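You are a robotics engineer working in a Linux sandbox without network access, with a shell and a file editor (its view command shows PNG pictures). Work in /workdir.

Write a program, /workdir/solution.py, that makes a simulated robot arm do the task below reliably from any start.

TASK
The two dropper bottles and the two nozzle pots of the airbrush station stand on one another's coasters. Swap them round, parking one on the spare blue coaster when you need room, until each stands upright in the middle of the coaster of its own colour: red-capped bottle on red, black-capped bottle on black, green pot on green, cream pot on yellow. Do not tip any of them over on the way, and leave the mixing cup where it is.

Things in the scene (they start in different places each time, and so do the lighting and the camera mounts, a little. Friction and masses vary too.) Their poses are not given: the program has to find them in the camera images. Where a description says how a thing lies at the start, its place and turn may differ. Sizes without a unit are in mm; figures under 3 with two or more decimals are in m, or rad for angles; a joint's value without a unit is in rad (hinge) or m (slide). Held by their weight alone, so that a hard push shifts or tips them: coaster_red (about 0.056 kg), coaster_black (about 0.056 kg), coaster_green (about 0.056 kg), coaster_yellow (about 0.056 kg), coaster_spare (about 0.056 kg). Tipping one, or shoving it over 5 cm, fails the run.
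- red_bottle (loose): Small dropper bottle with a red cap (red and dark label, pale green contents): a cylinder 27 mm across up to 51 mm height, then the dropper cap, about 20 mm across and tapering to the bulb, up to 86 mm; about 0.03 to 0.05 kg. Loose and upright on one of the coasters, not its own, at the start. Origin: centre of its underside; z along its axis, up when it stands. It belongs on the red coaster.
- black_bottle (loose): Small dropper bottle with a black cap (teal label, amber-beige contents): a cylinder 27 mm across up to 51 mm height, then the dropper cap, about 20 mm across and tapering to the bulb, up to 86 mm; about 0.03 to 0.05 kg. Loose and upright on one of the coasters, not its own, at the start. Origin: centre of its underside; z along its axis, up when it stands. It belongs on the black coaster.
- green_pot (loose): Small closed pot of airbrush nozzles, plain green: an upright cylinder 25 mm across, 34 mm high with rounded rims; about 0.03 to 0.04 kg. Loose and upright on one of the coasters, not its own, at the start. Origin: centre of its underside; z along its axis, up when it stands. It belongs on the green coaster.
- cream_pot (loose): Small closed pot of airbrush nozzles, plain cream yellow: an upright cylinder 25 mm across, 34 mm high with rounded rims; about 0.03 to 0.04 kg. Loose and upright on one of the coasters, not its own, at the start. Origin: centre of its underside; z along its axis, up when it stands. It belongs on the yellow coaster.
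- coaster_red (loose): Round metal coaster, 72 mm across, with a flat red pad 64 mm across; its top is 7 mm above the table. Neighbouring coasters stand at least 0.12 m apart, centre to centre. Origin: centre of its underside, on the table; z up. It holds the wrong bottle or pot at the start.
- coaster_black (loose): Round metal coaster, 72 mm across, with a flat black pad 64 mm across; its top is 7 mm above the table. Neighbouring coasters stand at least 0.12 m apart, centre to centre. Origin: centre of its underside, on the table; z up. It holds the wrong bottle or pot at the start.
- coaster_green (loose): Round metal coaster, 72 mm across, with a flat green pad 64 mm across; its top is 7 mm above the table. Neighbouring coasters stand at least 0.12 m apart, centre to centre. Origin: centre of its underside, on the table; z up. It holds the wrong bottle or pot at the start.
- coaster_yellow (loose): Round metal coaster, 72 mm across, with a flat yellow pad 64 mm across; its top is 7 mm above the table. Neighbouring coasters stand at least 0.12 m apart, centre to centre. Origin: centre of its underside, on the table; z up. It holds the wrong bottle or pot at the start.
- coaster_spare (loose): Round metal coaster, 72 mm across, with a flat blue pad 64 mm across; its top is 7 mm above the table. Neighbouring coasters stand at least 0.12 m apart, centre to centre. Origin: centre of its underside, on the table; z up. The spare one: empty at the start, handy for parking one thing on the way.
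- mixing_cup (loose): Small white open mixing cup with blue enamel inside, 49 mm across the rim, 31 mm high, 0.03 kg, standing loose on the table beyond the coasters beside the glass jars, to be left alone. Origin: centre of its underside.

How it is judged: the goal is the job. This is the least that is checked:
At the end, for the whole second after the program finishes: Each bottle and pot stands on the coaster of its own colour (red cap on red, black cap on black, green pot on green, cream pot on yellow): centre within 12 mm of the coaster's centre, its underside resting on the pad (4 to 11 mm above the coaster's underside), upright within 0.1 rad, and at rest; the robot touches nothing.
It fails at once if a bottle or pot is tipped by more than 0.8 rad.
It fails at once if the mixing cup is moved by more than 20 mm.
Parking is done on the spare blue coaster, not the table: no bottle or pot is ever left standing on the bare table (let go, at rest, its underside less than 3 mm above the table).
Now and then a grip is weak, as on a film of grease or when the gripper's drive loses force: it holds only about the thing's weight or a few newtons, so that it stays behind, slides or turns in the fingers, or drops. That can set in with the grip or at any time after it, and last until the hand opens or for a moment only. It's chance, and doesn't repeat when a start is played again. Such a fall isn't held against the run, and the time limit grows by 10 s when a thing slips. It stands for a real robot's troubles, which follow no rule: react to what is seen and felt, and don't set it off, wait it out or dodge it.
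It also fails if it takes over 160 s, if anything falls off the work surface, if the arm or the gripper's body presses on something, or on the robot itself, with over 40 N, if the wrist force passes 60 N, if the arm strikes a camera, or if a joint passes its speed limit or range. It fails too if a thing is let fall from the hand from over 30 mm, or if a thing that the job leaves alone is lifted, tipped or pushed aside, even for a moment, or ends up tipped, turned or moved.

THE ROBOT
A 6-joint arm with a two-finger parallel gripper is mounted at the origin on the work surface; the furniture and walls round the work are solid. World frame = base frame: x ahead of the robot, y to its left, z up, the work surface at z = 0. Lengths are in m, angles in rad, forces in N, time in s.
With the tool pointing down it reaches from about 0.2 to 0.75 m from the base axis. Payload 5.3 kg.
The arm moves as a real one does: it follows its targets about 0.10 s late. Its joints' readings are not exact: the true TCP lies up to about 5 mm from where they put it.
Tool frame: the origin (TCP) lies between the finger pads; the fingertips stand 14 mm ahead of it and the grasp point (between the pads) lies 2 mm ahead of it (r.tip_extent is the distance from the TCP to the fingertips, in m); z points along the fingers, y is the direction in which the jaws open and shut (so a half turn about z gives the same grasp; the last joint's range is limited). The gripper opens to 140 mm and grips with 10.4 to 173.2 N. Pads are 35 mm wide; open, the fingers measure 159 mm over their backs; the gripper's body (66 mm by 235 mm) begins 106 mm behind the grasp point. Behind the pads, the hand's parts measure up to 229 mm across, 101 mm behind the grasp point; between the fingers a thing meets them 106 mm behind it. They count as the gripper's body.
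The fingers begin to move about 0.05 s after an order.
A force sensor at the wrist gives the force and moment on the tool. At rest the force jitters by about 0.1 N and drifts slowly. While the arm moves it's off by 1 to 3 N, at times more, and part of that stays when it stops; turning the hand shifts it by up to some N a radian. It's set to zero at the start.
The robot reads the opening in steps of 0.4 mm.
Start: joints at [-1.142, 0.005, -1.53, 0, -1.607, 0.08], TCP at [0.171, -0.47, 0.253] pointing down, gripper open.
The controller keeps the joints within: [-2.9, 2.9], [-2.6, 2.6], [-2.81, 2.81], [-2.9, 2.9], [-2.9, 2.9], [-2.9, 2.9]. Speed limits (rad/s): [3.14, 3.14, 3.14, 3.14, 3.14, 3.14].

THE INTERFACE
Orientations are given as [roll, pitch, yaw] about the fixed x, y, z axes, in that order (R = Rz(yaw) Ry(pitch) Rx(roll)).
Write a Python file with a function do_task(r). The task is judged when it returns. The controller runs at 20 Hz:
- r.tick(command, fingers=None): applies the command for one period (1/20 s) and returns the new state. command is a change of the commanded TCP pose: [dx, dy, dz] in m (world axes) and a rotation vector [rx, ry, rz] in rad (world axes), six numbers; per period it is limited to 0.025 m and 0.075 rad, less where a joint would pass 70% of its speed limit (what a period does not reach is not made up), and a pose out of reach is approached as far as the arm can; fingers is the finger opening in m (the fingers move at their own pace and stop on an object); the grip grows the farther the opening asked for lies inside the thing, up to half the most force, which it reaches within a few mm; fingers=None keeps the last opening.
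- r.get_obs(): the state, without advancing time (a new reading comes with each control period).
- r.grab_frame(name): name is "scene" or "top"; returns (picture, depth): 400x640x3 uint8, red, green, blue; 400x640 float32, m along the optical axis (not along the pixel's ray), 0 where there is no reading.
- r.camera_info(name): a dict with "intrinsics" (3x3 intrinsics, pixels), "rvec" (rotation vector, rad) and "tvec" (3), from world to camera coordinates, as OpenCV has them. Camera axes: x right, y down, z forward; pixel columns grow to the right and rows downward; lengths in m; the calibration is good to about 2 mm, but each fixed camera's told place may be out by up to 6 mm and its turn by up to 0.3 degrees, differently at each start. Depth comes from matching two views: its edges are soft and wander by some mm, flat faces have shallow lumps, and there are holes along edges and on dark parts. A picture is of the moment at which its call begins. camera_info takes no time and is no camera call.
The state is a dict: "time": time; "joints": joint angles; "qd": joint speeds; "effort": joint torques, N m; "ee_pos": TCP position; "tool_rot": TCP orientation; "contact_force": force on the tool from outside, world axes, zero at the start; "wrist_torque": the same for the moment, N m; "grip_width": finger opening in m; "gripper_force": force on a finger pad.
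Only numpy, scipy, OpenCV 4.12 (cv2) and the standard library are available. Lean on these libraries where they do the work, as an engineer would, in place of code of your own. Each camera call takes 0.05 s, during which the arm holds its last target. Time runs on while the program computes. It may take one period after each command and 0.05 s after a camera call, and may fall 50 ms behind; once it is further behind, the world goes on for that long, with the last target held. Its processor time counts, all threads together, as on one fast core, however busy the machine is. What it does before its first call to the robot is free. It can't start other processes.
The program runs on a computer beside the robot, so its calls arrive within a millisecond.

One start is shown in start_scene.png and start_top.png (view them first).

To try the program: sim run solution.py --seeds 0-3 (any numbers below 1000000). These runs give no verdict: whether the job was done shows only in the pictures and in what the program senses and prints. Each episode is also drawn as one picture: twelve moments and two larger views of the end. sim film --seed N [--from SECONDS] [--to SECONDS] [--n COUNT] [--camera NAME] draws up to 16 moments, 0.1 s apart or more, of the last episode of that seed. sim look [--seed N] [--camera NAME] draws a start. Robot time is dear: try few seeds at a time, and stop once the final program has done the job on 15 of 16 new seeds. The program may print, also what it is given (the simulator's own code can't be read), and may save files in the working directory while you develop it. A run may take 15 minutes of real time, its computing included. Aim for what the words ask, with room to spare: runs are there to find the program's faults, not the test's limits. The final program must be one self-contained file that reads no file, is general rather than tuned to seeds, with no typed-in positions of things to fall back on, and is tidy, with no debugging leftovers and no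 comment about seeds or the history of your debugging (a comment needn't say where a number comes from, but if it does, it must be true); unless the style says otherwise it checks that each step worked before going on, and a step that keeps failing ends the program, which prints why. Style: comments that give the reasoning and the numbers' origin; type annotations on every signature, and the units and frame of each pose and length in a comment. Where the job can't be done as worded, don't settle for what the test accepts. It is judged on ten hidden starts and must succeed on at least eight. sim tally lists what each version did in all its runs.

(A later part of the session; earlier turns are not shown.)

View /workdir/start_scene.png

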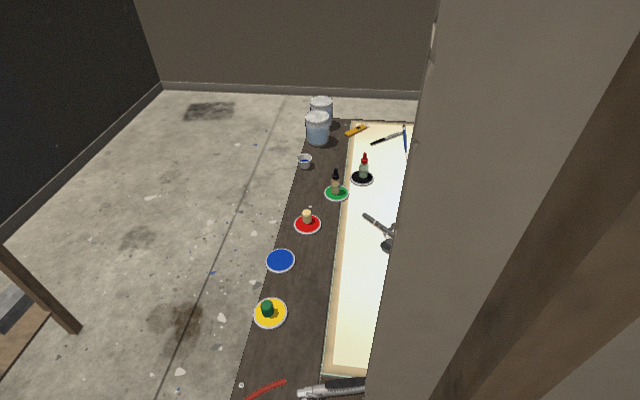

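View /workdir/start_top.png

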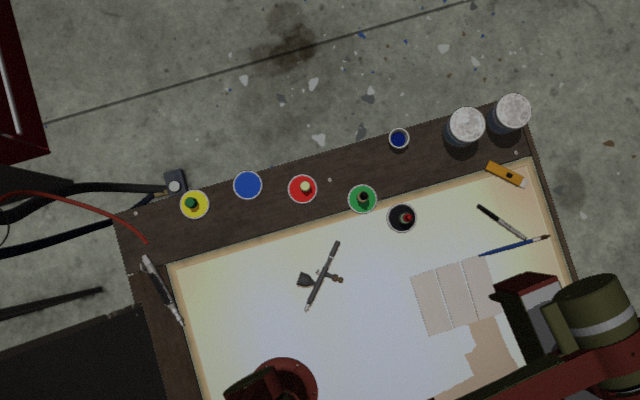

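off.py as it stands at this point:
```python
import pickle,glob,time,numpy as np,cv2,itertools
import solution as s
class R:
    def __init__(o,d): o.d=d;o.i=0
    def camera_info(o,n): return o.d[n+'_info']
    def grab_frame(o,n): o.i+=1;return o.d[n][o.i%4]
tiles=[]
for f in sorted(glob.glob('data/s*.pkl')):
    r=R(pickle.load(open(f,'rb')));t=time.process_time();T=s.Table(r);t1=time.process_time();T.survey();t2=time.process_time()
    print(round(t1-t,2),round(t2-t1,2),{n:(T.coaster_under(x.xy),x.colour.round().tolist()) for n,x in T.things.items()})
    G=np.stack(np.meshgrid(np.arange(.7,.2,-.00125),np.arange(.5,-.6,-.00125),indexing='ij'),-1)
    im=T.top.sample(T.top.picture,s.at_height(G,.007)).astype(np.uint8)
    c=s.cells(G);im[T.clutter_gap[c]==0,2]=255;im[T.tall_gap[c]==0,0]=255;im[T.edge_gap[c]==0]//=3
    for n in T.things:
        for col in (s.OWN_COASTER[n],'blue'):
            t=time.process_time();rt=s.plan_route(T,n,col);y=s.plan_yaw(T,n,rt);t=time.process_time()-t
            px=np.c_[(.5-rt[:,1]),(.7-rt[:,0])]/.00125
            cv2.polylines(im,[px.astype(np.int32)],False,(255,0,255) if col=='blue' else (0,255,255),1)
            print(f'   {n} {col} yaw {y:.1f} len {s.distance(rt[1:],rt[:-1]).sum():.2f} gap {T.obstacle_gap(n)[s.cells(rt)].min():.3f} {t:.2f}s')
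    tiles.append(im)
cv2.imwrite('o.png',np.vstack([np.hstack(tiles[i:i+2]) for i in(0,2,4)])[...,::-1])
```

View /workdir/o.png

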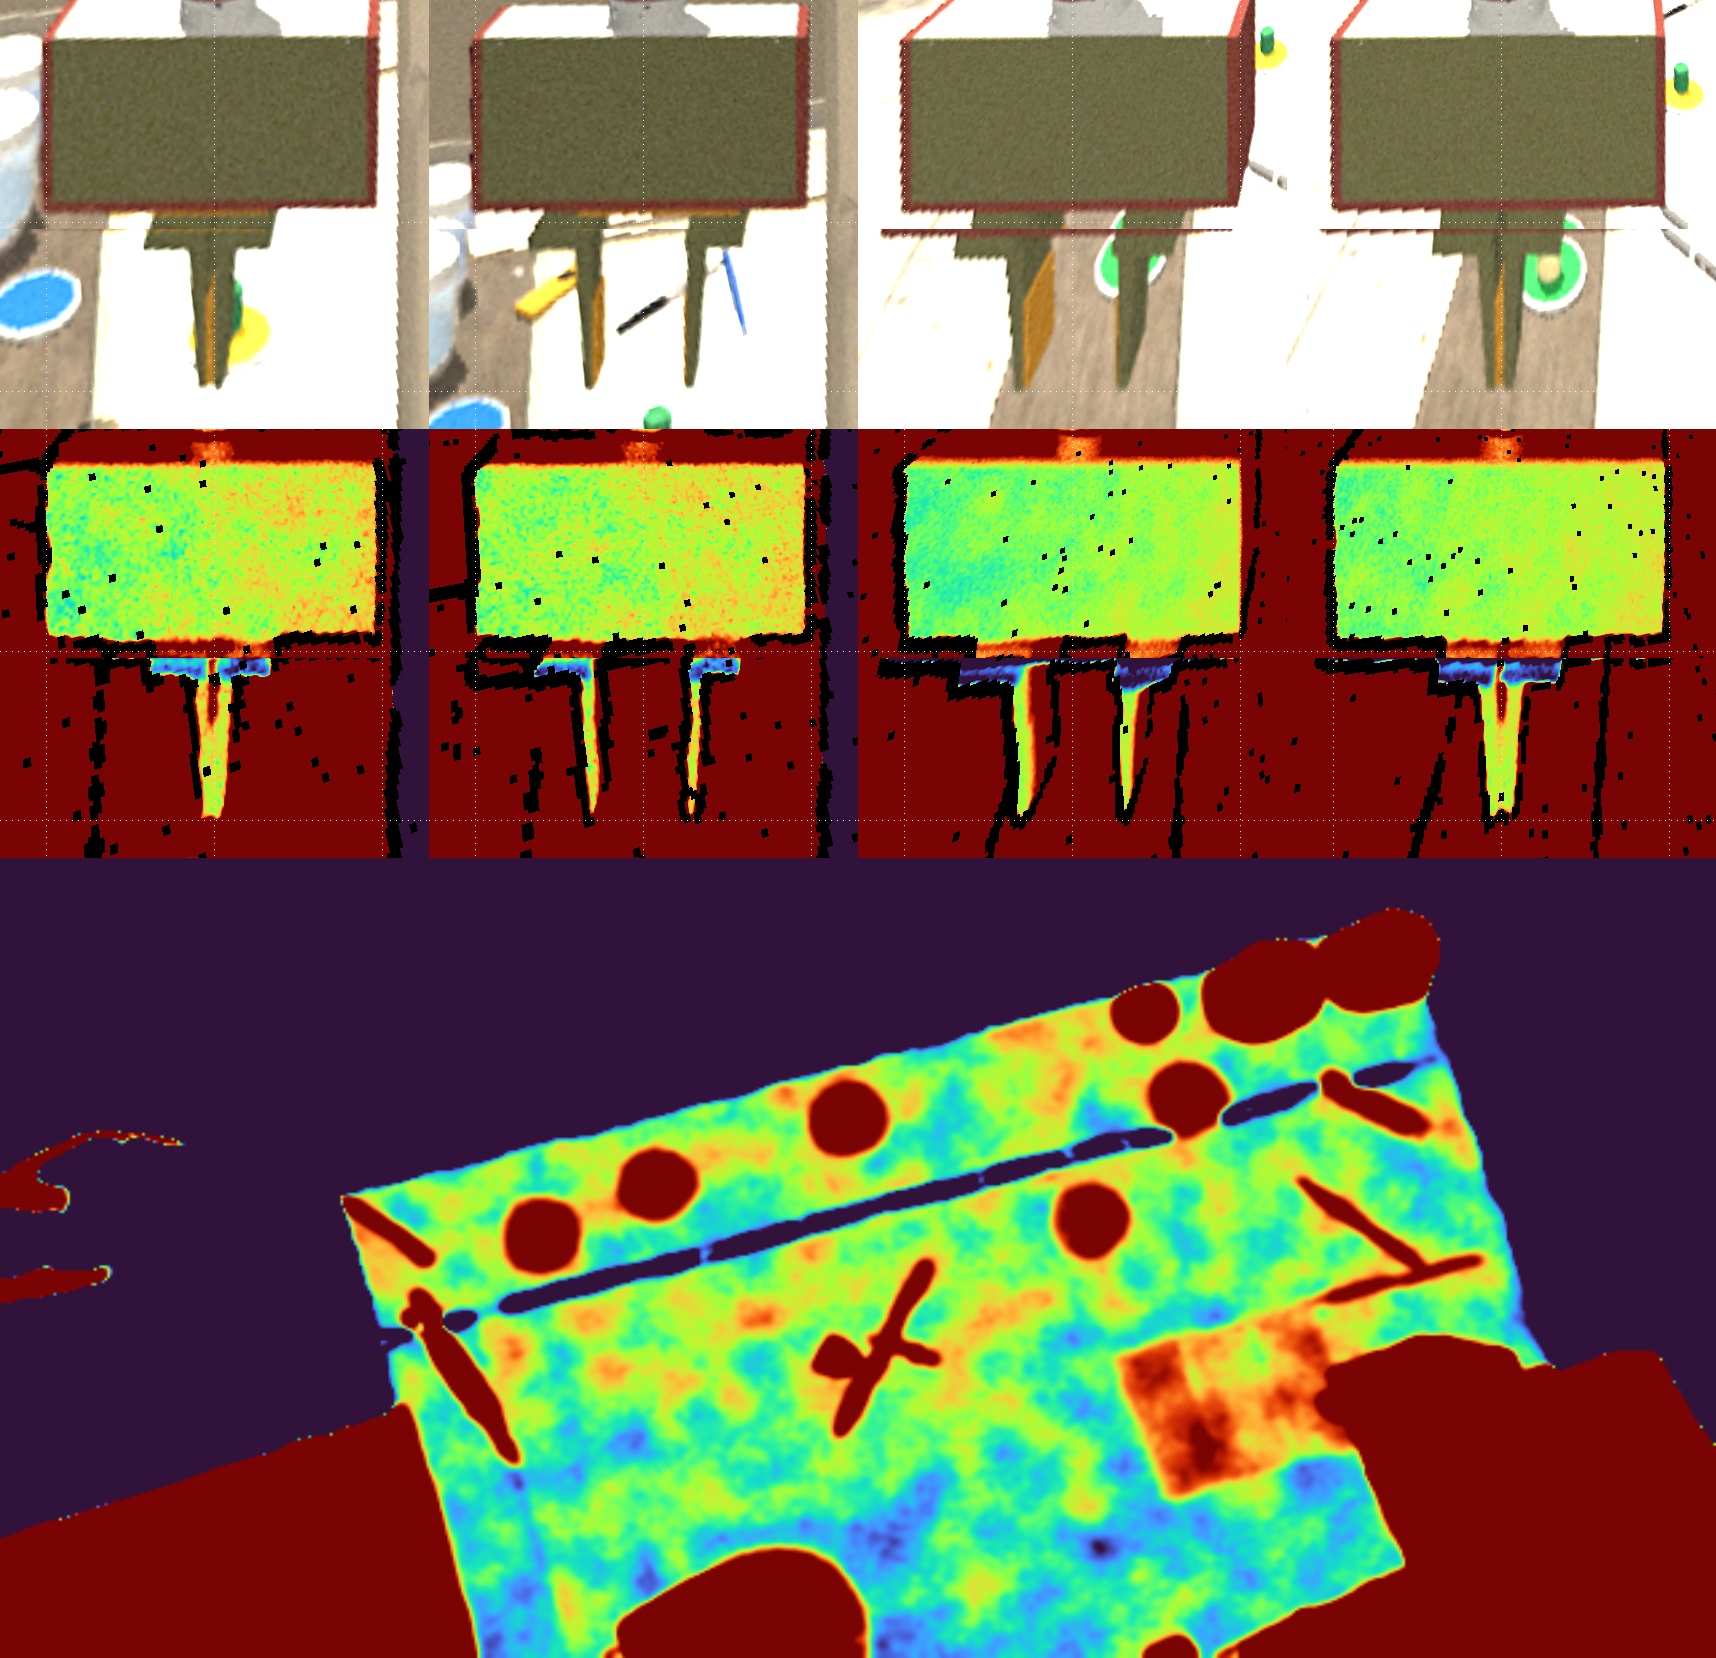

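```bash
cd /workdir; python3 - <<'E'
t=open('off.py').read()
t=t.replace("            t=time.process_time();rt=","            T.things={k:v for k,v in allt.items() if k==n or T.coaster_under(v.xy)!=col}\n            t=time.process_time();rt=").replace("    for n in T.things:","    allt=dict(T.things)\n    for n in allt:")
open('off.py','w').write(t)
E
OMP_NUM_THREADS=1 OPENBLAS_NUM_THREADS=1 python3 off.py
```

View /workdir/o.png

```text
0.64 0.41 {'black bottle': ('green', [15.0, 14.0, 15.0]), 'red bottle': ('black', [93.0, 17.0, 17.0]), 'green pot': ('yellow', [38.0, 87.0, 52.0]), 'cream pot': ('red', [172.0, 164.0, 114.0])}
   black bottle black yaw -1.4 len 0.17 gap 0.056 0.03s
   black bottle blue yaw -1.6 len 0.18 gap 0.115 0.04s
   red bottle red yaw -1.6 len 0.52 gap 0.055 0.03s
   red bottle blue yaw -1.6 len 0.39 gap 0.055 0.03s
   green pot green yaw -1.5 len 0.46 gap 0.062 0.03s
   green pot blue yaw -1.3 len 0.28 gap 0.056 0.03s
   cream pot yellow yaw -1.1 len 0.17 gap 0.124 0.03s
   cream pot blue yaw -1.5 len 0.14 gap 0.154 0.03s
0.6 0.5 {'black bottle': ('red', [13.0, 12.0, 13.0]), 'red bottle': ('black', [91.0, 17.0, 17.0]), 'green pot': ('yellow', [36.0, 85.0, 53.0]), 'cream pot': ('green', [188.0, 172.0, 125.0])}
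   black bottle black yaw -1.9 len 0.24 gap 0.146 0.02s
   black bottle blue yaw -1.5 len 0.32 gap 0.065 0.03s
   red bottle red yaw -1.9 len 0.24 gap 0.146 0.03s
   red bottle blue yaw -0.7 len 0.15 gap 0.069 0.04s
   green pot green yaw -1.1 len 0.11 gap 0.127 0.03s
   green pot blue yaw -1.5 len 0.51 gap 0.056 0.04s
   cream pot yellow yaw -1.1 len 0.12 gap 0.124 0.03s
   cream pot blue yaw -1.4 len 0.63 gap 0.055 0.03s
0.63 0.4 {'black bottle': ('green', [14.0, 15.0, 14.0]), 'red bottle': ('yellow', [90.0, 17.0, 17.0]), 'green pot': ('black', [36.0, 83.0, 51.0]), 'cream pot': ('red', [180.0, 158.0, 112.0])}
   black bottle black yaw -1.8 len 0.14 gap 0.161 0.04s
   black bottle blue yaw -1.6 len 0.25 gap 0.058 0.04s
   red bottle red yaw -1.5 len 0.19 gap 0.130 0.03s
   red bottle blue yaw -1.6 len 0.64 gap 0.055 0.04s
   green pot green yaw -1.7 len 0.14 gap 0.161 0.04s
   green pot blue yaw -1.3 len 0.17 gap 0.104 0.04s
   cream pot yellow yaw -1.5 len 0.18 gap 0.130 0.04s
   cream pot blue yaw -1.6 len 0.45 gap 0.055 0.04s
0.67 0.42 {'black bottle': ('green', [15.0, 15.0, 14.0]), 'red bottle': ('black', [93.0, 18.0, 16.0]), 'green pot': ('yellow', [34.0, 78.0, 46.0]), 'cream pot': ('red', [164.0, 144.0, 96.0])}
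   black bottle black yaw -1.5 len 0.23 gap 0.094 0.03s
   black bottle blue yaw -1.5 len 0.30 gap 0.054 0.03s
   red bottle red yaw -1.4 len 0.10 gap 0.119 0.03s
   red bottle blue yaw -1.2 len 0.55 gap 0.054 0.03s
   green pot green yaw -1.9 len 0.28 gap 0.100 0.03s
   green pot blue yaw -0.1 len 0.17 gap 0.060 0.04s
   cream pot yellow yaw -1.6 len 0.60 gap 0.055 0.03s
   cream pot blue yaw -1.2 len 0.67 gap 0.054 0.03s
0.65 0.44 {'black bottle': ('green', [17.0, 16.0, 16.0]), 'red bottle': ('yellow', [118.0, 22.0, 22.0]), 'green pot': ('black', [47.0, 110.0, 65.0]), 'cream pot': ('red', [155.0, 162.0, 148.0])}
   black bottle black yaw -1.2 len 0.32 gap 0.055 0.03s
   black bottle blue yaw -1.5 len 0.12 gap 0.101 0.03s
   red bottle red yaw -1.6 len 0.38 gap 0.055 0.03s
   red bottle blue yaw -1.5 len 0.26 gap 0.055 0.03s
   green pot green yaw -1.1 len 0.32 gap 0.054 0.03s
   green pot blue yaw -1.6 len 0.43 gap 0.055 0.03s
   cream pot yellow yaw -1.6 len 0.37 gap 0.056 0.03s
   cream pot blue yaw -1.6 len 0.60 gap 0.055 0.04s
0.59 0.4 {'black bottle': ('red', [19.0, 19.0, 18.0]), 'red bottle': ('black', [113.0, 22.0, 21.0]), 'green pot': ('yellow', [46.0, 110.0, 67.0]), 'cream pot': ('green', [162.0, 169.0, 147.0])}
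   black bottle black yaw -1.5 len 0.20 gap 0.152 0.03s
   black bottle blue yaw -1.5 len 0.20 gap 0.138 0.03s
   red bottle red yaw -1.3 len 0.19 gap 0.152 0.03s
   red bottle blue yaw -1.5 len 0.36 gap 0.055 0.03s
   green pot green yaw -0.2 len 0.17 gap 0.065 0.03s
   green pot blue yaw -1.9 len 0.22 gap 0.104 0.03s
   cream pot yellow yaw -0.3 len 0.18 gap 0.065 0.03s
   cream pot blue yaw -1.5 len 0.23 gap 0.065 0.03s
```

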